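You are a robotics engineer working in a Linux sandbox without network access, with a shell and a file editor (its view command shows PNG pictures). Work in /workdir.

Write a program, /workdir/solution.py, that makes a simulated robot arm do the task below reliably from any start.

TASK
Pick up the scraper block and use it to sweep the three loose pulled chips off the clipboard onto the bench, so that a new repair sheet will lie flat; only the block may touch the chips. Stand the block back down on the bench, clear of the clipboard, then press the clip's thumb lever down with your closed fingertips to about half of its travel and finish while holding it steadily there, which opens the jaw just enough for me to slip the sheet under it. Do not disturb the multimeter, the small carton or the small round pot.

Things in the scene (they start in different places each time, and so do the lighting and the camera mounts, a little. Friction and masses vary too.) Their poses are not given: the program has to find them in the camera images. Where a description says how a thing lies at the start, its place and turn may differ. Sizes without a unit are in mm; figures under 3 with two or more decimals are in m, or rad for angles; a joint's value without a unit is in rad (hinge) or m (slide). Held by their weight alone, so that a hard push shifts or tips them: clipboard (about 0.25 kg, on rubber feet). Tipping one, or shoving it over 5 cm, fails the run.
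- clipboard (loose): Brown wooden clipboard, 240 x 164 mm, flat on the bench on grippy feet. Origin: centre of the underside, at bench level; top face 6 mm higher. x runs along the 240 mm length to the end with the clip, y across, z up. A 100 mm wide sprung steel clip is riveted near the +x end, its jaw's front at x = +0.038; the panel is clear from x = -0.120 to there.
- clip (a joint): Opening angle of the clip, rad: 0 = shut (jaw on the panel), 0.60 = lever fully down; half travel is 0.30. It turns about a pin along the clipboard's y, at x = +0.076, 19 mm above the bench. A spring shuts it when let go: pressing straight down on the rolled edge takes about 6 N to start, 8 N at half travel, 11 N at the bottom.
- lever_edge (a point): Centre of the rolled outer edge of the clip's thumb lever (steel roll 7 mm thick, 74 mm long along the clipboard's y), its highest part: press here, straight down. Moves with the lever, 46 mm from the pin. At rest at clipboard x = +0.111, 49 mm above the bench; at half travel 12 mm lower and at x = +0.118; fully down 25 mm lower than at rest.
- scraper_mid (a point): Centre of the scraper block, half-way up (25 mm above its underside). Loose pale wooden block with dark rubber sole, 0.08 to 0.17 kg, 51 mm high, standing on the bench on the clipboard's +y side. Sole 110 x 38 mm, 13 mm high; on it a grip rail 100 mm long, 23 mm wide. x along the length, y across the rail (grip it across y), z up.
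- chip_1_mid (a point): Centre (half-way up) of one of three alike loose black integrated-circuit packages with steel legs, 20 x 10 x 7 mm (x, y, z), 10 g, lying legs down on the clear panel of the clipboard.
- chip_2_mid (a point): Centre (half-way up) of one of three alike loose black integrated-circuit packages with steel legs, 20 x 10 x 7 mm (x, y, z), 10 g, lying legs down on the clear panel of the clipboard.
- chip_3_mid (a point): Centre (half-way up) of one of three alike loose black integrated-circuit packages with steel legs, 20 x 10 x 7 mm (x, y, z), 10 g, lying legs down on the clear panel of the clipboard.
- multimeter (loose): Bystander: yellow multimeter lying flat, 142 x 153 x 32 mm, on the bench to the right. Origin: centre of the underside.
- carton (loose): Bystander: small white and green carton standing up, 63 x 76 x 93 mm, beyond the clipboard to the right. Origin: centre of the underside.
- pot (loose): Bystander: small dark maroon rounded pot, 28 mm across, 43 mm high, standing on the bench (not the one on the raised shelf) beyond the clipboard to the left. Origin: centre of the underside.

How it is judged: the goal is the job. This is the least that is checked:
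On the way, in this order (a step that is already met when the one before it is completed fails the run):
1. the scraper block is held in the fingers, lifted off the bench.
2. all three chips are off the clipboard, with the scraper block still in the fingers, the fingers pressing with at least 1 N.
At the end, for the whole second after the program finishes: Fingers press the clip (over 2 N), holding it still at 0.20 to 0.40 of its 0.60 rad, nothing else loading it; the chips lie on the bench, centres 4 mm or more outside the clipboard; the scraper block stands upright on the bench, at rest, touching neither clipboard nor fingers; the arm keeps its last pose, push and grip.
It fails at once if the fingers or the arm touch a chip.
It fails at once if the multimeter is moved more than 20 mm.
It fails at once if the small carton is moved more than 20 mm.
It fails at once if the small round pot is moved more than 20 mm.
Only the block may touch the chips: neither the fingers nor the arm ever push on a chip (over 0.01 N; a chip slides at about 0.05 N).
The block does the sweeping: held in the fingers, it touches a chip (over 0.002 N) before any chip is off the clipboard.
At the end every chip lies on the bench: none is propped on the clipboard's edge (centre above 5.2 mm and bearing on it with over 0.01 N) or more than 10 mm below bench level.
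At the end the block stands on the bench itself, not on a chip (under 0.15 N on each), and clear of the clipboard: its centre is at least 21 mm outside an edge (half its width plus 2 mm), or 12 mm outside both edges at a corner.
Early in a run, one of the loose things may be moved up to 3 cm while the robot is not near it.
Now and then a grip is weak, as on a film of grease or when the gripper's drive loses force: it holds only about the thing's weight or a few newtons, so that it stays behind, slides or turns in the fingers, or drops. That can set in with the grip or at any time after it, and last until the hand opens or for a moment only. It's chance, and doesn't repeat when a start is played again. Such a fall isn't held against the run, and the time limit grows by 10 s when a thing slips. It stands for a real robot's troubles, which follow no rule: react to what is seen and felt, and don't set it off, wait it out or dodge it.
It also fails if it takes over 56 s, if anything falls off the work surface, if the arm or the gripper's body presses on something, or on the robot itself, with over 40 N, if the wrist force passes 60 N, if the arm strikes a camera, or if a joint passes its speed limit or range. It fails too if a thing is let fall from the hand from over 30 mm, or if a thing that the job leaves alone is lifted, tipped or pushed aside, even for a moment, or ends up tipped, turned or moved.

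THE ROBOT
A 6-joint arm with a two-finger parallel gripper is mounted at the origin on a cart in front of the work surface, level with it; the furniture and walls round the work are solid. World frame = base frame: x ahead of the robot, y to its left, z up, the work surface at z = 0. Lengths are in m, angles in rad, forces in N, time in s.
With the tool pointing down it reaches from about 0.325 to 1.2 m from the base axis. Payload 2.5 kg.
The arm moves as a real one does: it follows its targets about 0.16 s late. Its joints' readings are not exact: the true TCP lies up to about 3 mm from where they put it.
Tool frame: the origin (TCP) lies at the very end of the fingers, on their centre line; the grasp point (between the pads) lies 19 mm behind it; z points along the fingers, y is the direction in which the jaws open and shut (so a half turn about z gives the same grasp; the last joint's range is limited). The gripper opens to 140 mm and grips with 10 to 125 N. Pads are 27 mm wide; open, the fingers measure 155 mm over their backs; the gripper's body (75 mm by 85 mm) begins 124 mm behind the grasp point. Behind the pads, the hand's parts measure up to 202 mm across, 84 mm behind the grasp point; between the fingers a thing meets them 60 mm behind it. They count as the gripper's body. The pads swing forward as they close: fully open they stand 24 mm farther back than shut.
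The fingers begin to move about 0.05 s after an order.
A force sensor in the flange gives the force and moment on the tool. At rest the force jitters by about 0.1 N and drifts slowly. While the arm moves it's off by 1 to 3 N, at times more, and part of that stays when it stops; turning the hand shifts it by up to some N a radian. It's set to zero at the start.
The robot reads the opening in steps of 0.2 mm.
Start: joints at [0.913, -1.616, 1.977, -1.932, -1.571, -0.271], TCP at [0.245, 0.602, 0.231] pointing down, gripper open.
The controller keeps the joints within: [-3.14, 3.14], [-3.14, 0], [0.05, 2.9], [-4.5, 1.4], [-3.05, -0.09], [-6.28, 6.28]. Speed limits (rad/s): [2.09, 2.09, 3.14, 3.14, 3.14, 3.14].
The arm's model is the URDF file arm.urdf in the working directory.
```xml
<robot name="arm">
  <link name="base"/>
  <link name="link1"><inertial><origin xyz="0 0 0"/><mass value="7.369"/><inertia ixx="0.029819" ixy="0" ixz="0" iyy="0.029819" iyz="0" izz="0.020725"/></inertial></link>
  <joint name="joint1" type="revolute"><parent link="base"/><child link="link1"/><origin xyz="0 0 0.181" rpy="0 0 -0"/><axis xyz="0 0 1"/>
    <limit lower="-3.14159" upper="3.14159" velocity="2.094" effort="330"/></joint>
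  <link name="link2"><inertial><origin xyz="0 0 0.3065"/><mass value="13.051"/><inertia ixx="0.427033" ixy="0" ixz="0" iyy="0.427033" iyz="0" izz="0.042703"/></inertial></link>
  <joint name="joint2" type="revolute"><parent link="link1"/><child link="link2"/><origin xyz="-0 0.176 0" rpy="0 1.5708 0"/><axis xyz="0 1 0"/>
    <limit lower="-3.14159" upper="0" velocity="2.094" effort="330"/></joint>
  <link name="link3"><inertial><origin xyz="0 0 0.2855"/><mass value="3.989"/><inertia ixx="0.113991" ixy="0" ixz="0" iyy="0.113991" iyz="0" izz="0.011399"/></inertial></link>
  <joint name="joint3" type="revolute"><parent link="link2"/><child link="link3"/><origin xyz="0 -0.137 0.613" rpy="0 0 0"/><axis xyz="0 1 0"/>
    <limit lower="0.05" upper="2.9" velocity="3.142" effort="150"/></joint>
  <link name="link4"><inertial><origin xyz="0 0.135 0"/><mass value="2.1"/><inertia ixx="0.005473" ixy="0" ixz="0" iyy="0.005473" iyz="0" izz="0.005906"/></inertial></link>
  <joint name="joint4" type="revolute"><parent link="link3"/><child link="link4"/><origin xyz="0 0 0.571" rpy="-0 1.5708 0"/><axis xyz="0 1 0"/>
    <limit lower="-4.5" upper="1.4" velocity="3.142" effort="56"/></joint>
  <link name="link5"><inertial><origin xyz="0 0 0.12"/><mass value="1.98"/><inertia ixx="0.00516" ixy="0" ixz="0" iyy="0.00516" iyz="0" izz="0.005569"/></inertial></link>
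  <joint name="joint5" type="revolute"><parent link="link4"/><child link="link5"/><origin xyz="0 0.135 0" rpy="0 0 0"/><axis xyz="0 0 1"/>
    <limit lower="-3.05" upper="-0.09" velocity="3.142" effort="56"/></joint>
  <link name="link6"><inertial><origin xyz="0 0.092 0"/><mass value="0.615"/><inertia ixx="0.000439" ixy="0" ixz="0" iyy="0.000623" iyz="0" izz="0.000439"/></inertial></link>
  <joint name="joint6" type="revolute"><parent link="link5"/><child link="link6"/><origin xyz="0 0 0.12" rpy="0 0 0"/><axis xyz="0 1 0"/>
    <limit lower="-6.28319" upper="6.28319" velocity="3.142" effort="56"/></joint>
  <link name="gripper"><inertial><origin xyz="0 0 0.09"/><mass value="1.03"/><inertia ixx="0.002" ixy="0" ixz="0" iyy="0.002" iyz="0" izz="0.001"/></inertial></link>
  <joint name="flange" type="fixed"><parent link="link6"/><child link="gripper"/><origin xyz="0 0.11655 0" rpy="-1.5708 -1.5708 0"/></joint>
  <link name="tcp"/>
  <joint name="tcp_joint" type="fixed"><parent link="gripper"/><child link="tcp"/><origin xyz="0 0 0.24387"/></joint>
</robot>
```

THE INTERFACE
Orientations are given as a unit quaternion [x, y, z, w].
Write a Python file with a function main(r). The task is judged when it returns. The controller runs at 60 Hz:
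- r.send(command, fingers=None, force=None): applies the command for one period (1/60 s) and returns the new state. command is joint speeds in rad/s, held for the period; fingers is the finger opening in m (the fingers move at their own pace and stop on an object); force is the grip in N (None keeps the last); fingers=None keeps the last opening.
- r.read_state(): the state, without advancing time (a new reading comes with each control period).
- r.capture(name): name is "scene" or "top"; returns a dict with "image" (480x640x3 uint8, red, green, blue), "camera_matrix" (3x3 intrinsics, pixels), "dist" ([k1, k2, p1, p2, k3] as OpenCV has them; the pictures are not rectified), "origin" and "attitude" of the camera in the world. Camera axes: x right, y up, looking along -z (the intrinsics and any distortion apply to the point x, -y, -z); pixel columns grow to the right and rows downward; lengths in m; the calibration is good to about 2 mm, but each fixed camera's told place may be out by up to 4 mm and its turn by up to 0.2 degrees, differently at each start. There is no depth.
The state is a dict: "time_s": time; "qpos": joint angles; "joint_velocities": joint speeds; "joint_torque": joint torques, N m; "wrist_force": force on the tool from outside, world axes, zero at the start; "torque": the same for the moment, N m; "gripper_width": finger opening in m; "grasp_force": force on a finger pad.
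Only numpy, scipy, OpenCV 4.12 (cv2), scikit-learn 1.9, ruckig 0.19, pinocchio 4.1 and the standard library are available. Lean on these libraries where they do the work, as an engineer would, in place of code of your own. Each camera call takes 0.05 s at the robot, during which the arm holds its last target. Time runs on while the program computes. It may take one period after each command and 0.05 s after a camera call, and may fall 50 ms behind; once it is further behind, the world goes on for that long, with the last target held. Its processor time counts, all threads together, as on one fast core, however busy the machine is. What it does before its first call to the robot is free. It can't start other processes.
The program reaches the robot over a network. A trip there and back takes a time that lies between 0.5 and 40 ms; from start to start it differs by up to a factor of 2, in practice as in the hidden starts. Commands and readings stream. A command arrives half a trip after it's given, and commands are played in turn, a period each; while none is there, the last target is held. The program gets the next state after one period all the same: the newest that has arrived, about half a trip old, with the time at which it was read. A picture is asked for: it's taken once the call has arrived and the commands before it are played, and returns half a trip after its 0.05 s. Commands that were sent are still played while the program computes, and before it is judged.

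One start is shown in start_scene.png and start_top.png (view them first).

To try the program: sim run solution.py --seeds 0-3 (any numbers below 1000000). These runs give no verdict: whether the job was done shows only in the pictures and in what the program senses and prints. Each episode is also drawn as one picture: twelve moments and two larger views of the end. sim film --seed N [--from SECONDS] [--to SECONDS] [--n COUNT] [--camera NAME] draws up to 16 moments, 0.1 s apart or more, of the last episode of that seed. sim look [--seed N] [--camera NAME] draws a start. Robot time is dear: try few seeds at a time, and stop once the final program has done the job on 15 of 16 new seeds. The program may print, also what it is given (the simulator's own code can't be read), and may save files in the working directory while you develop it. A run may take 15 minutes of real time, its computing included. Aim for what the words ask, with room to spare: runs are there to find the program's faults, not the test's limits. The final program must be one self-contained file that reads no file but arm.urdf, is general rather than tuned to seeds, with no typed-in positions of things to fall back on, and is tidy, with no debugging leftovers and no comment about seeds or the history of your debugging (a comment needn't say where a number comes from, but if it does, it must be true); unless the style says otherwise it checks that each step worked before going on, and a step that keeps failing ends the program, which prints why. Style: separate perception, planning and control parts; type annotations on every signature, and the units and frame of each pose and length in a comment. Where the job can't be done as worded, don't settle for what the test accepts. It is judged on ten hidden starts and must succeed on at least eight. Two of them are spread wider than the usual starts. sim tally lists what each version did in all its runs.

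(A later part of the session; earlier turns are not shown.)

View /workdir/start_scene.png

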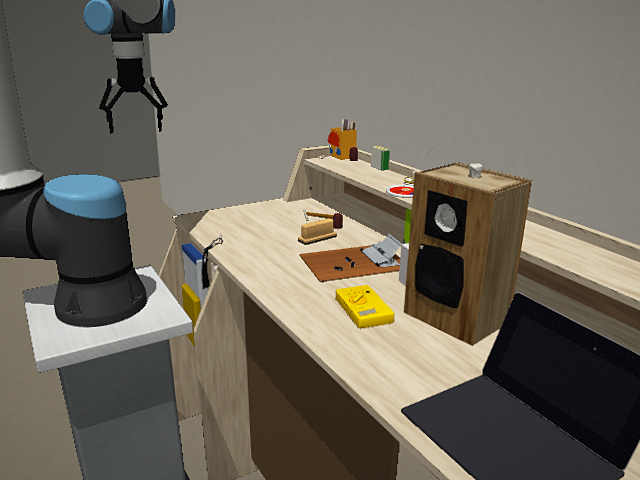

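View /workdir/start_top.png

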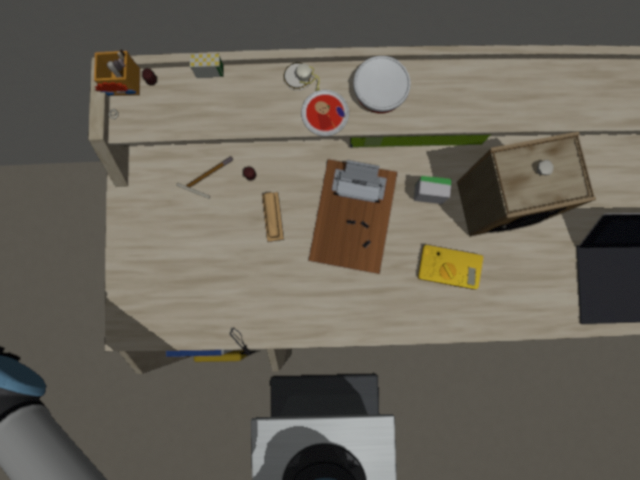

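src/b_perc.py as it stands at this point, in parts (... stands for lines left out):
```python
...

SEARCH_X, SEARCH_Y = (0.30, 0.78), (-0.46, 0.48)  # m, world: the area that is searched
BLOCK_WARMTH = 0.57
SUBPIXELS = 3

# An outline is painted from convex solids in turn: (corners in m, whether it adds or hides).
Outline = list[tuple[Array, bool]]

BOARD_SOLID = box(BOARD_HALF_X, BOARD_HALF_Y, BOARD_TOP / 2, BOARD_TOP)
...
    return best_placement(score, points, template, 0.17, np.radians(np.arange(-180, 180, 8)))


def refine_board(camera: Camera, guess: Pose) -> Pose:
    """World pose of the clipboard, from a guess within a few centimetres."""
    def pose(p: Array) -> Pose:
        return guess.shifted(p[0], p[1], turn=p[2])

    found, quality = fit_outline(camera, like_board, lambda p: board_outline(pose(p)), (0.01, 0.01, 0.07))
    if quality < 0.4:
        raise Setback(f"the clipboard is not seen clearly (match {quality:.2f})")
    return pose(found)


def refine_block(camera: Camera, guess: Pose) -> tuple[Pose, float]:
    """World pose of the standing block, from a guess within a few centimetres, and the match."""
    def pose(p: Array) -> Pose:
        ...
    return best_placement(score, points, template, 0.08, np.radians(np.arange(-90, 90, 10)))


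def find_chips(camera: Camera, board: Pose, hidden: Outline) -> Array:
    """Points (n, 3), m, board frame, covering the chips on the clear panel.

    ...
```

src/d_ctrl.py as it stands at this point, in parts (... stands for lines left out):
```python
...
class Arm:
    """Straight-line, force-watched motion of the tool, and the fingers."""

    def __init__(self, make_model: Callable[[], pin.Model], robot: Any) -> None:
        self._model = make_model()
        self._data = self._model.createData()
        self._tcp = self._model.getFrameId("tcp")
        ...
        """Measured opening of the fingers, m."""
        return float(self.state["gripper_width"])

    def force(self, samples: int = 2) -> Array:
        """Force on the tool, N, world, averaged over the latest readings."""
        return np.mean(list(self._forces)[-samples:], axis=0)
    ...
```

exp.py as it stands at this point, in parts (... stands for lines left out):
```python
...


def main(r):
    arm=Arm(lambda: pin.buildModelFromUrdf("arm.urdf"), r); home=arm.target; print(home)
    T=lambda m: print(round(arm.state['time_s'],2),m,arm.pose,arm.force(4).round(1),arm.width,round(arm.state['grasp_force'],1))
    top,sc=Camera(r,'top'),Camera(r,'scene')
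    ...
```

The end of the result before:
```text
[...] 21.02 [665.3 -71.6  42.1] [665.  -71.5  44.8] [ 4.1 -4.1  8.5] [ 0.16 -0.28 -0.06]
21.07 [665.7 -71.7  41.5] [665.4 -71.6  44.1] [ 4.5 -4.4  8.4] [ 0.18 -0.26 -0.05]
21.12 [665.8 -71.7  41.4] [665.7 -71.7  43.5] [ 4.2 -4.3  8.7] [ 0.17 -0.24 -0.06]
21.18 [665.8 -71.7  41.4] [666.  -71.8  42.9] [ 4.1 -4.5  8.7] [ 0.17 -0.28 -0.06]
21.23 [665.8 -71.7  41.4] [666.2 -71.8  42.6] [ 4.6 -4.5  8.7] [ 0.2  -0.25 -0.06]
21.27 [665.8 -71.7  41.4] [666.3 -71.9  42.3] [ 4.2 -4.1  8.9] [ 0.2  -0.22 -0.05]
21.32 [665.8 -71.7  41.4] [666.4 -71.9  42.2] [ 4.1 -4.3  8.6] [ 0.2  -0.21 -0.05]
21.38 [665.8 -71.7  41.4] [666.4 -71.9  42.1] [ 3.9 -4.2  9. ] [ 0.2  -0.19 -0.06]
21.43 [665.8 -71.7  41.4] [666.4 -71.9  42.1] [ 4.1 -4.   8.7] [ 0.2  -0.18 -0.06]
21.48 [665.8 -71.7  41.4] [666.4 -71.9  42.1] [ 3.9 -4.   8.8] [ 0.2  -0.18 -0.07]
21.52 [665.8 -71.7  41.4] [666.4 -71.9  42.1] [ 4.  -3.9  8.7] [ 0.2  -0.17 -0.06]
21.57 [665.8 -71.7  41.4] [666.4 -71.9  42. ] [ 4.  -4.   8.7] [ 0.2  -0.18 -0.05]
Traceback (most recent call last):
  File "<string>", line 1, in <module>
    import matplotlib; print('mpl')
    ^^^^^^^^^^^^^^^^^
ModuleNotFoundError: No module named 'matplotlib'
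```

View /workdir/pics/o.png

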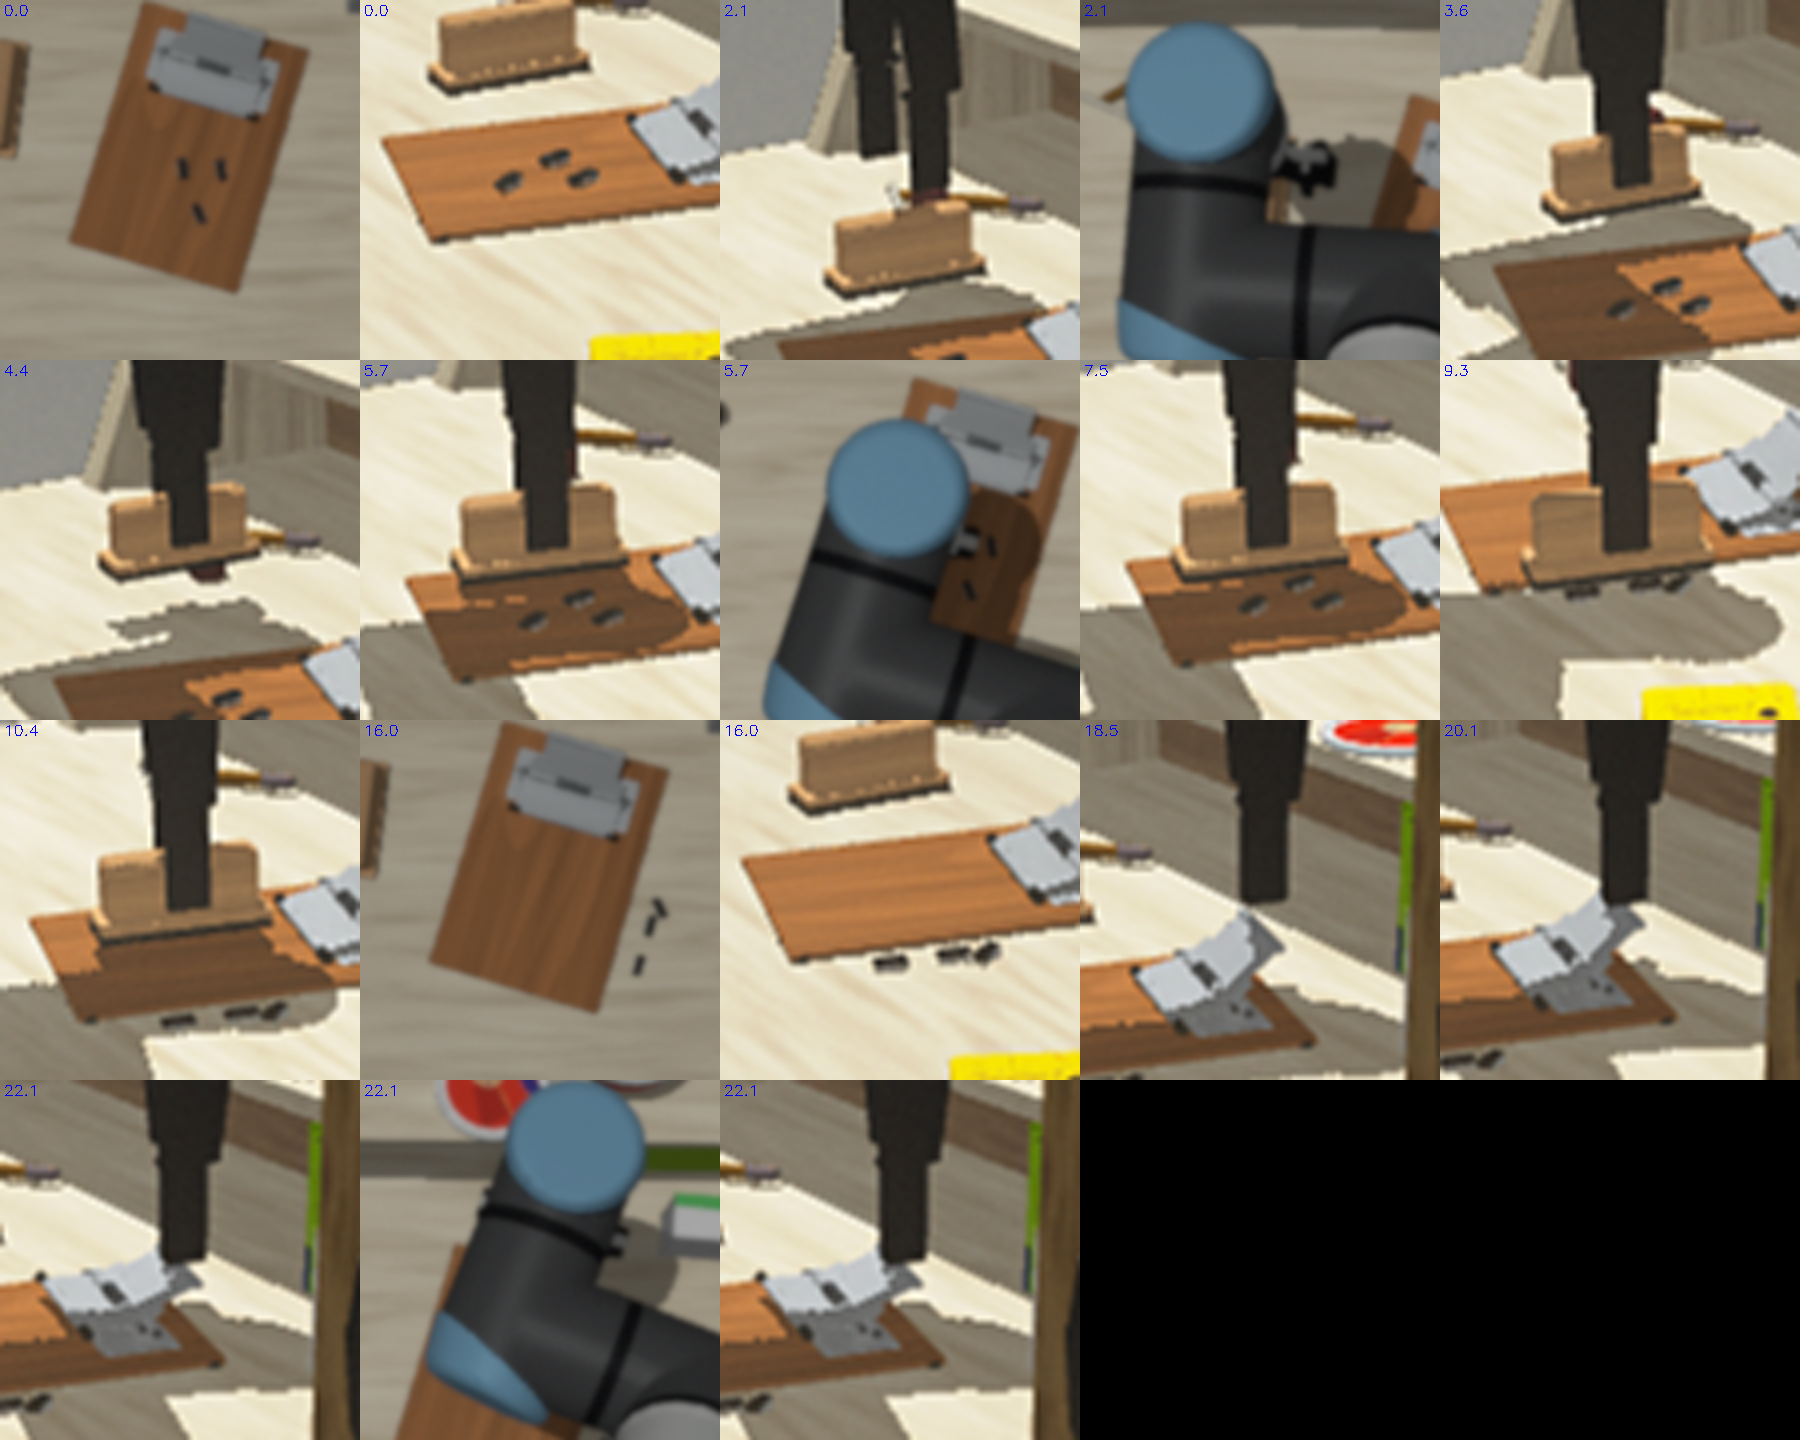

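```bash
cd /workdir; python - <<'E'
p='src/b_perc.py'; s=open(p).read()
i=s.index('def find_chips'); 
s=s[:i]+'''def finger_outline(camera: Camera, tool: Pose) -> Outline:
    """The finger that hides part of a held block from the camera; m, world."""
    side = np.sign(tool.to_local(camera.origin)[1])
    pad = box(PAD_HALF_X, FINGER_THICKNESS / 2, 0.0, 0.06) + (0.0, side * (RAIL_HALF_Y + FINGER_THICKNESS / 2), 0.0)
    return [(tool.to_world(pad), False)]


def measure_grip(scene: Camera, tool: Pose) -> tuple[Array, float]:
    """With the fingers shut on the block while it stands on the bench, compare picture and arm.

    Returns the camera's error (seen minus true place, m, world) and how far the block's
    centre lies from the fingers along the tool's x (m).
    """
    def outline(p: Array) -> Outline:
        seen = tool.shifted(p[0], p[1], p[2])
        return block_outline(seen.shifted(p[3]).at_height(0.0)) + finger_outline(scene, seen)

    found, quality = fit_outline(scene, like_block, outline, (0.004, 0.006, 0.002, 0.004))
    if quality < GOOD_MATCH:
        raise Setback(f"the block is not seen between the fingers (match {quality:.2f})")
    return tool.axes @ (found[0], found[1], 0.0), float(found[3])


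def measure_slip(scene: Camera, tool: Pose, block: Pose) -> tuple[Array, float]:
    """How a held block differs from its expected world pose: along (m), up (m), pitch (rad); and the match."""
    def outline(p: Array) -> Outline:
        return block_outline(block.shifted(p[0], 0.0, p[1]), p[2]) + finger_outline(scene, tool)

    return fit_outline(scene, like_block, outline, (0.005, -0.008, 0.12))


def find_chips(camera: Camera, board: Pose, border: float) -> Array:
    """Points (n, 3), m, board frame, covering the chips on the clear panel, its border (m) left out."""
    step = 0.002
    points = board.to_world(grid((-BOARD_HALF_X + border, JAW_X - 0.006),
                                 (-BOARD_HALF_Y + border, BOARD_HALF_Y - border), step, BOARD_TOP))
    cool = camera.sample(camera.warmth, points) < 0.6
    count, labels, stats, _ = cv2.connectedComponentsWithStats(cool.astype(np.uint8))
    large = [k for k in range(1, count) if stats[k, cv2.CC_STAT_AREA] * step ** 2 > 50e-6]
    on_panel = points[np.isin(labels, large)]
    at_mid_height = on_panel + (camera.origin - on_panel) * (CHIP_HEIGHT / 2) / (camera.origin[2] - BOARD_TOP)
    return board.to_local(at_mid_height)


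def solid_parts(points: Array, marked: Array) -> Array:
    """The marked points (n, 3) of a grid, without specks and thin lines."""
    return points[cv2.morphologyEx(marked.astype(np.uint8), cv2.MORPH_OPEN, np.ones((3, 3), np.uint8)) > 0]


def find_obstacles(top: Camera, board: Pose, block: Pose) -> Array:
    """Points (n, 3), m, world, on whatever coloured thing is on the bench besides clipboard and block."""
    known = np.zeros(top.warmth.shape, np.uint8)
    for solid, _ in board_outline(board) + block_outline(block):
        cv2.fillConvexPoly(known, cv2.convexHull(np.rint(top.project(solid)).astype(np.int32)), 1)
    points = search_grid(0.003, OBSTACLE_HEIGHT)
    warmth, redness = top.sample(top.warmth, points), top.sample(top.redness, points)
    coloured = (warmth > 0.35) | (warmth < -0.25) | (redness < np.median(redness) - 0.2)
    return solid_parts(points, coloured & (top.sample(cv2.dilate(known, np.ones((7, 7), np.uint8)), points) == 0))


def find_multimeter(top: Camera) -> Array:
    """Points (n, 3), m, world, on what is bright yellow; the arm may be in the picture."""
    points = search_grid(0.003, OBSTACLE_HEIGHT)
    return solid_parts(points, top.sample(top.warmth, points) > 1.3)


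@dataclass(frozen=True)
class Survey:
    """What the top camera shows while the arm is out of its way."""

    board: Pose  # world
    block: Pose  # world
    chips: Array  # (n, 3), m, board frame: points on the chips that are still on the panel
    obstacles: Array  # (n, 3), m, world

    def translated(self, offset: Array) -> Survey:
        """The same with everything moved by an offset (m, world)."""
        return Survey(Pose(*(self.board.origin + offset), self.board.yaw),
                      Pose(*(self.block.origin + offset), self.block.yaw), self.chips, self.obstacles + offset)


def survey_bench(top: Camera, board_guess: Pose) -> Survey:
    """Find everything in the latest top picture, given a rough world pose of the clipboard."""
    board = refine_board(top, board_guess)
    block = search_block(top)
    overhang = outside(board.to_local(block.origin), BOARD_HALF_X, BOARD_HALF_Y)
    block, quality = refine_block(top, block.at_height(np.interp(overhang, (-SOLE_HALF_Y, SOLE_HALF_Y), (BOARD_TOP, 0))))
    if quality < GOOD_MATCH:
        raise Setback(f"the block is not seen clearly (match {quality:.2f})")
    return Survey(board, block, find_chips(top, board, 0.003), find_obstacles(top, board, block))


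'''
s=s.replace("SUBPIXELS = 3\n","SUBPIXELS = 3\nGOOD_MATCH = 0.35  # least mean likeness inside a fitted outline\nOBSTACLE_HEIGHT = 0.025  # m, world: the level at which bystanders are mapped\n")
s=s.replace("if quality < 0.4:","if quality < GOOD_MATCH:")
open(p,'w').write(s)
p='src/d_ctrl.py'; s=open(p).read()
s=s.replace("make_model: Callable[[], pin.Model], robot","robot").replace("make_model()",'pin.buildModelFromUrdf("arm.urdf")')
s=s.replace('''    def force(self''','''    @property
    def grip(self) -> float:
        """Measured force on a finger pad, N."""
        return float(self.state["grasp_force"])

    def force(self''')
open(p,'w').write(s)
E
cat > src/c_plan.py <<'E'
# ======================================================================================
# Planning
#
# Poses here are those of the block in the world, unless they are called the tool's.
# ======================================================================================

CARRY_HEIGHT = 0.016  # m, world: above the chips, yet a block that slips stays between the fingers
AMPLE_CLEARANCE = 0.04  # m


def footprint(block: Pose) -> Array:
    """Points (n, 3), m, world, spread over the block's sole."""
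    return block.to_world(np.array(list(product(np.linspace(-SOLE_HALF_X, SOLE_HALF_X, 12),
                                                (-SOLE_HALF_Y, 0.0, SOLE_HALF_Y), (0.0,)))))


def gap_to_board(block: Pose, board: Pose) -> float:
    """Level distance (m) between the block's sole and the clipboard; negative if they overlap."""
    return float(outside(board.to_local(footprint(block)), BOARD_HALF_X, BOARD_HALF_Y).min())


def stands_clear(block: Pose, board: Pose) -> bool:
    """Whether the block is wholly on the bench, apart from the clipboard."""
    return gap_to_board(block, board) > 0.006


def plan_opening(block: Pose, obstacles: Array) -> float:
    """Finger opening (m) for coming down round the rail: wide, unless something stands beside it."""
    local = np.abs(block.to_local(obstacles))
    room = local[local[:, 0] < PAD_HALF_X + 0.012, 1].min(initial=1.0)
    return float(np.clip(2 * (room - FINGER_THICKNESS - 0.012), 0.05, 0.08))


def plan_stroke(board: Pose, chips: Array, obstacles: Array, near_yaw: float) -> tuple[Pose, Pose]:
    """Start and end of a stroke along the board's -y that takes the chips (m, board frame) over its edge."""
    low, high = chips[:, 0].min(), chips[:, 0].max()
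    lane = max((low + high) / 2, high - SOLE_HALF_X + 0.005)
    lane = min(lane, JAW_X - SOLE_HALF_X - 0.008)
    local = board.to_local(obstacles)
    ahead = (np.abs(local[:, 0] - lane) < SOLE_HALF_X + 0.015) & (local[:, 1] < -BOARD_HALF_Y)
    room = -local[ahead, 1].max(initial=-1.0) - BOARD_HALF_Y
    overshoot = np.clip(room - 2 * CHIP_RADIUS - 0.008, 0.006, 0.020)
    turn = nearest_half_turn(board.yaw, near_yaw) - board.yaw
    return (board.shifted(lane, chips[:, 1].max() + SOLE_HALF_Y + 0.014, turn=turn),
            board.shifted(lane, -BOARD_HALF_Y - overshoot + SOLE_HALF_Y, turn=turn))


def plan_parking(home: Pose, board: Pose, obstacles: Array, near_yaw: float) -> Pose:
    """Where to stand the block: where it came from, or as near to that as is well clear of everything."""
    others = cKDTree(obstacles[:, :2])

    def cost(place: Pose) -> float:
        clearance = min(gap_to_board(place, board), others.query(footprint(place)[:, :2])[0].min())
        return np.linalg.norm(place.origin - home.origin) - 3 * min(clearance, 0.025)

    yaw = nearest_half_turn(home.yaw, near_yaw)
    offsets = product((0.0, -0.015, -0.03), (0.0, 0.015, 0.03, 0.045))
    return min((Pose(*(home.origin + board.axes @ (dx, dy, 0.0)), yaw) for dx, dy in offsets), key=cost)


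def plan_carry(start: Pose, goal: Pose, board: Pose, obstacles: Array) -> list[Pose]:
    """Waypoints, at carrying height, that keep the block away from the clip and the bystanders."""
    clip = board.to_world(grid((JAW_X + 0.012, BOARD_HALF_X), (-CLIP_HALF_Y, CLIP_HALF_Y), 0.01, 0.0))
    others = cKDTree(np.vstack([obstacles, clip.reshape(-1, 3)])[:, :2])

    def between(a: Pose, b: Pose, share: float) -> Pose:
        return Pose(*(a.origin + share * (b.origin - a.origin)), a.yaw + share * (b.yaw - a.yaw))

    def cost(route: list[Pose]) -> float:
        legs = list(zip([start] + route, route))
        swept = np.vstack([footprint(between(a, b, share)) for a, b in legs for share in np.linspace(0, 1, 9)])
        length = sum(np.linalg.norm((b.origin - a.origin)[:2]) for a, b in legs)
        return 0.1 * length + 0.003 * len(route) - min(others.query(swept[:, :2])[0].min(), AMPLE_CLEARANCE)

    detours = [Pose(*(between(start, goal, share).origin - back * board.axes[:, 0]), between(start, goal, share).yaw)
               for share, back in product((0.0, 0.5, 1.0), (0.02, 0.05))]
    best = min([[goal]] + [[detour, goal] for detour in detours], key=cost)
    return [waypoint.at_height(CARRY_HEIGHT) for waypoint in best]


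def plan_press(touch: Pose, board: Pose, angle: float) -> Pose:
    """World pose of the tool, which first touched the lever at `touch`, at a clip angle (rad).

    The fingertips follow the arc of the roll, so that they do not drag the clipboard.
    """
    dx, dz = LEVER_X - PIN_X, LEVER_Z - PIN_Z
    forward = dx * (np.cos(angle) - 1) + dz * np.sin(angle) + ROLL_RADIUS * angle
    up = dz * (np.cos(angle) - 1) - dx * np.sin(angle)
    return Pose(*(touch.origin + board.axes @ (forward, 0.0, up)), touch.yaw)


E
cat > src/e_task.py <<'E'
# ======================================================================================
# The job
# ======================================================================================

GRASP_HEIGHT = 0.019  # m, fingertips above the block's underside
HOVER_HEIGHT = 0.080  # m, world: fingertips above the block and the lever
LIFT_HEIGHT = 0.035  # m, first lift of the block, to see that it comes along
SWEEP_GAP = 0.0012  # m, between sole and panel
TRAVEL_SPEED, CARRY_SPEED, SWEEP_SPEED = 0.5, 0.2, 0.1  # m/s
TOUCH_SPEED, TOUCH_FORCE = 0.005, 2.5  # m/s, N
MAX_ROUNDS = 7


class Job:
    """Look, do the next thing that the bench needs, and look again."""

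    def __init__(self, robot: Any) -> None:
        self.arm = Arm(robot)
        self.top, self.scene = Camera(robot, "top"), Camera(robot, "scene")
        self.lookout = self.arm.target  # tool, world: out of the way of both cameras
        guess = search_board(self.top)
        self.top.learn_board_warmth(guess)
        self.scene.learn_board_warmth(guess)
        self.survey = survey_bench(self.top, guess)
        self.scene.correct(refine_board(self.scene, self.survey.board).origin, self.survey.board.origin)
        self.home = self.survey.block  # world: a free place for the block
        self.calibrated = False
        self.along, self.below = 0.0, GRASP_HEIGHT  # m, tool frame: where the held block's origin is

    def report(self, text: str) -> None:
        """Print a line of progress."""
        print(f"{self.arm.state['time_s']:5.1f} s  {text}")

    def run(self) -> None:
        """Do the whole job, or raise Failure."""
        reason = "chips stay on the clipboard"
        for attempt in range(MAX_ROUNDS):
            try:
                if attempt > 0:
                    self.look()
                if not stands_clear(self.survey.block, self.survey.board):
                    self.pick_up()
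                    self.park()
                elif len(self.survey.chips) > 0:
                    self.pick_up()
                    self.sweep()
                    self.park()
                elif attempt == 0:
                    raise Setback("no chips are seen on the clipboard")
                else:
                    self.press()
                    return
            except Setback as setback:
                reason = str(setback)
                self.report(f"setback: {reason}")
                self.let_go()
        raise Failure(f"not done after {MAX_ROUNDS} rounds: {reason}")

    def look(self) -> None:
        """Move the empty hand aside and survey the bench."""
        self.arm.move(Pose(*self.lookout.origin, self.arm.target.yaw), TRAVEL_SPEED)
        self.top.shoot()
        self.survey = survey_bench(self.top, search_board(self.top))
        gap = gap_to_board(self.survey.block, self.survey.board)
        self.report(f"{'chips' if len(self.survey.chips) else 'no chips'} on the clipboard, block {gap * 1000:.0f} mm from it")

    # ---- handling the block ----

    def held_block(self) -> Pose:
        """World pose at which the held block should be."""
        return self.arm.pose.shifted(self.along, 0.0, -self.below)

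    def tool_for(self, block: Pose) -> Pose:
        """World pose of the tool that puts the held block at a world pose."""
        return block.shifted(-self.along, 0.0, self.below)

    def has_rail(self) -> bool:
        """Whether the fingers stand at the rail's width."""
        return abs(self.arm.width - 2 * RAIL_HALF_Y) < 0.005

    def pick_up(self) -> None:
        """Grip the block across its rail and lift it."""
        arm, block = self.arm, self.survey.block
        block = block.shifted(turn=nearest_half_turn(block.yaw, self.survey.board.yaw) - block.yaw)
        on_bench = stands_clear(block, self.survey.board)
        arm.order_fingers(plan_opening(block, self.survey.obstacles))
        arm.move(block.at_height(HOVER_HEIGHT), TRAVEL_SPEED)
        arm.settle()
        if on_bench:
            block = self.recheck_block(block)
            self.home = block
        arm.move(block.shifted(dz=GRASP_HEIGHT), 0.08)
        arm.settle()
        arm.move_fingers(0.0)
        if not self.has_rail():
            raise Setback(f"the fingers closed to {arm.width * 1000:.0f} mm, not on the rail")
        self.along, self.below = 0.0, arm.pose.z - block.z
        if on_bench:
            self.calibrate()
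        arm.move(arm.target.shifted(dz=LIFT_HEIGHT), 0.12)
        self.check_hold(strict=on_bench)
        self.report("block lifted")

    def recheck_block(self, block: Pose) -> Pose:
        """With the hand just above it, follow the block (world pose) if it was moved since the survey."""
        self.scene.shoot()
        now, quality = refine_block(self.scene, block)
        if quality < GOOD_MATCH:
            raise Setback("the block is no longer where it was")
        if np.linalg.norm(now.origin - block.origin) < 0.007 and abs(now.yaw - block.yaw) < 0.15:
            return block
        self.report(f"the block has moved from {block} to {now}")
        self.arm.order_fingers(plan_opening(now, self.survey.obstacles))
        self.arm.move(now.at_height(HOVER_HEIGHT), CARRY_SPEED)
        return now

    def calibrate(self) -> None:
        """See where the gripped block sits in the hand and, the first time, align the cameras with the arm."""
        self.scene.shoot()
        error, self.along = measure_grip(self.scene, self.arm.pose)
        self.home = self.held_block().at_height(0.0)
        if not self.calibrated:
            for camera in (self.scene, self.top):
                camera.correct(self.home.origin + error, self.home.origin)
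            self.survey = self.survey.translated(-error)
            self.calibrated = True
            self.report(f"cameras corrected by ({-error[0] * 1000:.1f}, {-error[1] * 1000:.1f}) mm")

    def see_slip(self) -> tuple[Array, float]:
        """Come to rest and measure how the block has moved in the fingers (see measure_slip)."""
        self.arm.settle()
        self.scene.shoot()
        return measure_slip(self.scene, self.arm.pose, self.held_block())

    def check_hold(self, strict: bool) -> None:
        """Make sure that the block is held firmly: level enough to sweep if strict, else to carry."""
        (along, up, pitch), quality = self.see_slip()
        if not self.has_rail() or quality < GOOD_MATCH:
            raise Setback("the block is out of the fingers")
        if self.arm.grip < GRIP_FORCE / 3:
            raise Setback(f"the grip has fallen to {self.arm.grip:.0f} N")
        if abs(up) > (0.004 if strict else 0.007) or abs(pitch) > (0.045 if strict else 0.12):
            raise Setback(f"the block has slipped by {-up * 1000:.0f} mm and {pitch:.2f} rad")
        if abs(along) > 0.003:
            self.along += along

    def carry(self, goal: Pose) -> None:
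        """Take the held block to carrying height above a world pose."""
        for waypoint in plan_carry(self.held_block(), goal, self.survey.board, self.survey.obstacles):
            self.arm.move(self.tool_for(waypoint), CARRY_SPEED, limit=10.0)

    def park(self) -> None:
        """Stand the block on the bench, clear of the clipboard."""
        self.carry(plan_parking(self.home, self.survey.board, self.survey.obstacles, self.arm.target.yaw))
        self.let_go()
        self.report("block put down")

    def let_go(self) -> None:
        """Lower the block, if it is in the fingers, onto what is beneath it; open, and rise."""
        arm = self.arm
        if self.has_rail():
            (_, up, pitch), _ = self.see_slip()
            surface = 0.0 if stands_clear(self.held_block(), self.survey.board) else BOARD_TOP
            near = surface + self.below + max(-up, 0.0) + SOLE_HALF_X * abs(np.sin(pitch)) + 0.003
            arm.move(arm.target.at_height(min(near, arm.target.z)), 0.05, limit=np.inf)
            arm.probe(self.below - 0.003, TOUCH_SPEED, TOUCH_FORCE)
            arm.move_fingers(0.05)
        elif arm.width > 0.002:
            arm.move_fingers(max(arm.width, 0.06))
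        arm.move(arm.target.at_height(max(HOVER_HEIGHT, arm.target.z)), CARRY_SPEED, limit=np.inf)

    # ---- sweeping ----

    def refresh_survey(self) -> None:
        """Bring clipboard, chips and multimeter up to date; the arm now hides part of the top view."""
        board = refine_board(self.scene, self.survey.board)
        if np.linalg.norm(board.origin - self.survey.board.origin) < 0.005 and abs(board.yaw - self.survey.board.yaw) < 0.03:
            board = self.survey.board
        else:
            self.report(f"the clipboard has moved to {board}")
        chips = find_chips(self.scene, board, 0.008)
        self.top.shoot()
        self.survey = Survey(board, self.survey.block, chips if len(chips) else self.survey.chips,
                             np.vstack([self.survey.obstacles, find_multimeter(self.top)]))

    def sweep(self) -> None:
        """Find the panel with the sole, then push the chips over the edge, just clear of the panel."""
        arm = self.arm
        self.refresh_survey()
        start, end = plan_stroke(self.survey.board, self.survey.chips, self.survey.obstacles, arm.target.yaw)
        self.carry(start)
        self.check_hold(strict=True)
        height = self.feel_panel(start) + SWEEP_GAP
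        arm.move(self.tool_for(start.at_height(height)), 0.03, limit=np.inf)
        arm.settle()
        arm.move(self.tool_for(end.at_height(height)), SWEEP_SPEED, limit=7.0)
        arm.settle()
        self.report("stroke done")
        back = end.origin + 0.02 * self.survey.board.axes[:, 1]
        arm.move(self.tool_for(Pose(*back, end.yaw).at_height(CARRY_HEIGHT)), 0.1)
        self.check_hold(strict=False)

    def feel_panel(self, place: Pose) -> float:
        """Height (m, world, as the arm measures it) of the panel under the block at a world pose."""
        arm = self.arm
        arm.move(self.tool_for(place.at_height(BOARD_TOP + 0.004)), 0.04, limit=6.0)
        if gap_to_board(place, self.survey.board) > -0.008:
            return BOARD_TOP
        touch = arm.probe(BOARD_TOP + self.below - 0.004, TOUCH_SPEED, TOUCH_FORCE)
        if touch is None:
            raise Setback("the block does not bear on the panel")
        if touch - self.below > BOARD_TOP + 0.0025:
            raise Setback("the block touches down too early")
        return touch - self.below

    # ---- pressing ----

    def press(self) -> None:
        """Touch the lever's roll with the closed fingertips and take it to half travel."""
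        arm, board = self.arm, self.survey.board
        lever = board.shifted(LEVER_X, dz=LEVER_Z + ROLL_RADIUS)
        arm.order_fingers(0.0)
        arm.move(lever.at_height(HOVER_HEIGHT), TRAVEL_SPEED)
        arm.move(lever.shifted(dz=0.007), 0.06)
        arm.settle()
        arm.hold(0.1)
        unloaded = arm.force(6)[2]
        height = arm.probe(lever.z - 0.006, 0.008, TOUCH_FORCE)
        if height is None:
            raise Setback("the fingertips missed the lever")
        touch = lever.at_height(height)
        for angle in np.linspace(0.0, HALF_TRAVEL, 4)[1:]:
            arm.move(plan_press(touch, board, angle), 0.015, limit=np.inf)
        arm.hold(0.5)
        lag = arm.pose.z - arm.target.z
        arm.move(arm.target.shifted(dz=-lag), 0.015, limit=np.inf)
        arm.hold(0.6)
        load = arm.force(12)[2] - unloaded
        if not 4.0 < load < 16.0:
            raise Setback(f"the lever pushes back with {load:.1f} N")
        self.report(f"holding the lever {(height - arm.pose.z) * 1000:.1f} mm down with {load:.1f} N")


def main(r: Any) -> None:
    """Entry point: do the job with the robot `r`."""
    try:
        Job(r).run()
    except (Failure, Setback) as error:
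        print(f"Stopped: {error}")
E
cat > mk.sh <<'E'
cat src/a_head.py src/b_perc.py src/c_plan.py src/d_ctrl.py src/e_task.py > solution.py
cat solution.py src/trace.py $1 src/wrap.py > exp.py
E
cat > src/trace.py <<'E'

def _trace(name,fmt=lambda o,a:o):
    f=globals()[name]
    def g(*a):
        o=f(*a); print('        .',name,fmt(o,a)); return o
    globals()[name]=g
_trace('measure_slip',lambda o,a:((o[0]*1e3).round(1),round(o[1],2)))
_trace('measure_grip',lambda o,a:((o[0]*1e3).round(1),round(o[1]*1e3,1)))
_trace('refine_block',lambda o,a:(a[0]._name,str(o[0]),round(o[1],2)))
_trace('refine_board',lambda o,a:(a[0]._name,str(o)))
_trace('plan_stroke',lambda o,a:([(a[0].to_local(p.origin)[:2]*1e3).round() for p in o],(a[1].min(0)*1e3).round()[:2],(a[1].max(0)*1e3).round()[:2]))
_trace('plan_parking',lambda o,a:str(o))
_trace('plan_carry',lambda o,a:len(o))
_pr=Arm.probe
def _probe(s,*a):
    o=_pr(s,*a); print('        . probe',o and round(o*1e3,1)); return o
Arm.probe=_probe
E
sh mk.sh; sim run exp.py --seeds 1-3
```

```text
seed 1: stopped at 56.00 s: out of time (56.0 s, 0.28 s of it while the program computed)
  peaks (forces smoothed over 0.04 s; joint_speed as a share of its limit): {'wrist_N': 19.53, 'joint_speed': 0.51}
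  printed:
            . refine_board ('top', '(0.5146, -0.0064, 0.0000) m, yaw 0.267 rad')
            . refine_block ('top', '(0.4373, 0.1400, 0.0000) m, yaw 0.203 rad', 0.81)
            . refine_board ('scene', '(0.5176, -0.0117, 0.0000) m, yaw 0.276 rad')
            . refine_block ('scene', '(0.4386, 0.1431, 0.0000) m, yaw 0.245 rad', 0.9)
            . measure_grip (array([-2.2,  7.4,  0. ]), 2.6)
      3.7 s  cameras corrected by (2.2, -7.4) mm
            . measure_slip (array([ 0.9, -0.3, -3.6]), 0.84)
      4.5 s  block lifted
            . refine_board ('scene', '(0.5168, -0.0124, 0.0000) m, yaw 0.269 rad')
            . plan_stroke ([array([-43.,  59.]), array([-43., -83.])], array([-73., -55.]), array([-12.,  26.]))
            . plan_carry 1
            . measure_slip (array([-0.2, -0.2,  2.6]), 0.84)
            . probe 24.8
      9.5 s  stroke done
            . measure_slip (array([-0.2, -0.1,  3.9]), 0.86)
            . plan_parking (0.4402, 0.1404, 0.0000) m, yaw 0.203 rad
            . plan_carry 2
            . measure_slip (array([ 0.3, -0.1, -5. ]), 0.84)
            . probe 19.4
     14.7 s  block put down
            . refine_board ('top', '(0.5168, -0.0144, 0.0000) m, yaw 0.275 rad')
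            . refine_block ('top', '(0.4391, 0.1365, 0.0000) m, yaw 0.212 rad', 0.8)
     16.4 s  chips on the clipboard, block 62 mm from it
            . refine_block ('scene', '(0.4401, 0.1395, 0.0000) m, yaw 0.274 rad', 0.89)
            . measure_grip (array([-0.6, -0.3,  0. ]), 2.6)
            . measure_slip (array([ 0.4, -0.4,  1.1]), 0.84)
     20.8 s  block lifted
            . refine_board ('scene', '(0.5164, -0.0130, 0.0000) m, yaw 0.276 rad')
            . plan_stroke ([array([-39., -46.]), array([-39., -83.])], array([-117.,  -79.]), array([ 11., -79.]))
            . plan_carry 2
            . measure_slip (array([-0.5, -0.1, -1.7]), 0.84)
            . probe 24.8
     25.6 s  stroke done
            . measure_slip (array([-1.6,  0.3,  1.5]), 0.86)
            . plan_parking (0.4420, 0.1370, 0.0000) m, yaw 0.212 rad
            . plan_carry 2
            . measure_slip (array([-0.8,  0. , -1.1]), 0.85)
            . probe 19.3
     30.7 s  block put down
            . refine_board ('top', '(0.5168, -0.0144, 0.0000) m, yaw 0.275 rad')
            . refine_block ('top', '(0.4400, 0.1328, 0.0000) m, yaw 0.220 rad', 0.81)
     32.4 s  chips on the clipboard, block 59 mm from it
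            . refine_block ('scene', '(0.4412, 0.1357, 0.0000) m, yaw 0.279 rad', 0.9)
            . measure_grip (array([-0.2,  0.3,  0. ]), 2.3)
            . measure_slip (array([ 1.2, -0.6,  0.6]), 0.84)
     36.8 s  block lifted
            . refine_board ('scene', '(0.5171, -0.0133, 0.0000) m, yaw 0.276 rad')
            . plan_stroke ([array([-35., -46.]), array([-35., -83.])], array([-117.,  -79.]), array([ 15., -79.]))
            . plan_carry 1
            . measure_slip (array([-2.2,  0.1,  2.7]), 0.84)
            . probe 24.8
     41.3 s  stroke done
            . measure_slip (array([-0.9, -0.2,  8. ]), 0.85)
            . plan_parking (0.4426, 0.1333, 0.0000) m, yaw 0.220 rad
            . plan_carry 1
            . measure_slip (array([-0.2, -0.3,  9.6]), 0.84)
            . probe 19.3
     46.2 s  block put down
            . refine_board ('top', '(0.5167, -0.0143, 0.0000) m, yaw 0.273 rad')
            . refine_block ('top', '(0.4413, 0.1293, 0.0000) m, yaw 0.235 rad', 0.82)
     47.8 s  chips on the clipboard, block 56 mm from it
            . refine_block ('scene', '(0.4425, 0.1328, 0.0000) m, yaw 0.277 rad', 0.89)
            . measure_grip (array([-0.4,  0.6,  0. ]), 3.0)
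            . measure_slip (array([ 0.7, -0.4,  0.8]), 0.84)
     52.3 s  block lifted
            . refine_board ('scene', '(0.5167, -0.0125, 0.0000) m, yaw 0.269 rad')
            . plan_stroke ([array([-39., -46.]), array([-39., -83.])], array([-113.,  -79.]), array([ 11., -79.]))
            . plan_carry 2
            . measure_slip (array([-1.6, -0.1, 11.9]), 0.85)
            . probe 24.8
seed 2: ran (24.49 s, 0.12 s of it while the program computed)
  peaks (forces smoothed over 0.04 s; joint_speed as a share of its limit): {'wrist_N': 10.67, 'joint_speed': 0.43}
  printed:
            . refine_board ('top', '(0.5399, 0.0965, 0.0000) m, yaw -0.249 rad')
            . refine_block ('top', '(0.5619, 0.2710, 0.0000) m, yaw -0.607 rad', 0.83)
            . refine_board ('scene', '(0.5346, 0.0995, 0.0000) m, yaw -0.249 rad')
            . refine_block ('scene', '(0.5647, 0.2746, 0.0000) m, yaw -0.639 rad', 0.9)
            . measure_grip (array([6.1, 4.8, 0. ]), -2.4)
      3.8 s  cameras corrected by (-6.1, -4.8) mm
            . measure_slip (array([ -0.4,  -0.4, -22.6]), 0.88)
      4.6 s  block lifted
            . refine_board ('scene', '(0.5348, 0.0933, 0.0000) m, yaw -0.248 rad')
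            . plan_stroke ([array([-37.,  68.]), array([-37., -83.])], array([-74., -46.]), array([-0., 35.]))
            . plan_carry 1
            . measure_slip (array([-0.6,  0.2, -7.8]), 0.86)
            . probe 24.5
      9.7 s  stroke done
            . measure_slip (array([-1.3,  0.1, -5.2]), 0.86)
            . plan_parking (0.5603, 0.2724, 0.0000) m, yaw -0.607 rad
            . plan_carry 2
            . measure_slip (array([  0. ,  -0.6, -18.5]), 0.9)
            . probe 19.3
     15.2 s  block put down
            . refine_board ('top', '(0.5343, 0.0919, 0.0000) m, yaw -0.244 rad')
            . refine_block ('top', '(0.5573, 0.2673, 0.0000) m, yaw -0.598 rad', 0.83)
     16.8 s  no chips on the clipboard, block 57 mm from it
            . probe 53.3
     23.1 s  holding the lever 11.6 mm down with 6.8 N
    saved 1 t 23.0917
seed 3: ran (45.28 s, 0.29 s of it while the program computed)
  peaks (forces smoothed over 0.04 s; joint_speed as a share of its limit): {'wrist_N': 14.06, 'joint_speed': 0.47}
  printed:
            . refine_board ('top', '(0.5636, 0.0510, 0.0000) m, yaw 0.052 rad')
            . refine_block ('top', '(0.5089, 0.2101, 0.0000) m, yaw -0.227 rad', 0.82)
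            . refine_board ('scene', '(0.5584, 0.0487, 0.0000) m, yaw 0.052 rad')
            . refine_block ('scene', '(0.5097, 0.2098, 0.0000) m, yaw -0.219 rad', 0.89)
            . measure_grip (array([-0. , -3.4,  0. ]), 0.9)
      3.7 s  cameras corrected by (0.0, 3.4) mm
            . measure_slip (array([-0.1, -1. , -8.3]), 0.87)
      4.5 s  block lifted
            . refine_board ('scene', '(0.5635, 0.0531, 0.0000) m, yaw 0.053 rad')
            . plan_stroke ([array([-39.,  56.]), array([-39., -83.])], array([-68., -59.]), array([-11.,  23.]))
            . plan_carry 1
            . measure_slip (array([ -0.5, -10.7, -10.4]), 0.85)
      5.7 s  setback: the grip has fallen to 12 N
            . measure_slip (array([  0.4, -10.6,  -9.5]), 0.85)
            . probe 20.1
            . refine_board ('top', '(0.5634, 0.0540, 0.0000) m, yaw 0.053 rad')
            . refine_block ('top', '(0.5190, 0.1073, 0.0060) m, yaw 0.063 rad', 0.97)
     11.9 s  chips on the clipboard, block -46 mm from it
            . measure_slip (array([ 1.9, -1.3,  3.4]), 0.83)
     16.3 s  block lifted
            . plan_parking (0.5102, 0.2099, 0.0000) m, yaw -0.227 rad
            . plan_carry 1
            . measure_slip (array([  1.6,  -1.4, -13.8]), 0.88)
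            . probe 20.0
     20.1 s  block put down
            . refine_board ('top', '(0.5632, 0.0539, 0.0000) m, yaw 0.053 rad')
            . refine_block ('top', '(0.5104, 0.2081, 0.0000) m, yaw -0.227 rad', 0.83)
     21.7 s  chips on the clipboard, block 41 mm from it
            . refine_block ('scene', '(0.5113, 0.2079, 0.0000) m, yaw -0.206 rad', 0.89)
            . measure_grip (array([-0.4, -0.8,  0. ]), 1.5)
            . measure_slip (array([-0. , -1. , -1.5]), 0.88)
     26.1 s  block lifted
            . refine_board ('scene', '(0.5634, 0.0530, 0.0000) m, yaw 0.054 rad')
            . plan_stroke ([array([-38.,  56.]), array([-38., -83.])], array([-68., -57.]), array([-9., 23.]))
            . plan_carry 1
            . measure_slip (array([ 0.3, -0.3, -1.3]), 0.82)
            . probe 24.7
     31.0 s  stroke done
            . measure_slip (array([-1.5,  0.5,  2.1]), 0.86)
            . plan_parking (0.5123, 0.2078, 0.0000) m, yaw -0.227 rad
            . plan_carry 1
            . measure_slip (array([-0.1, -0.5, -2.5]), 0.87)
            . probe 19.4
     35.9 s  block put down
            . refine_board ('top', '(0.5632, 0.0539, 0.0000) m, yaw 0.053 rad')
            . refine_block ('top', '(0.5098, 0.2066, 0.0000) m, yaw -0.226 rad', 0.82)
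     37.5 s  no chips on the clipboard, block 40 mm from it
            . probe 53.4
     43.9 s  holding the lever 11.6 mm down with 6.8 N
    saved 2 t 43.8833
seed 1 drawn, picture: /workdir/pics/film_16_1.png
seed 2 drawn, picture: /workdir/pics/film_16_2.png
seed 3 drawn, picture: /workdir/pics/film_16_3.png
3 run
```

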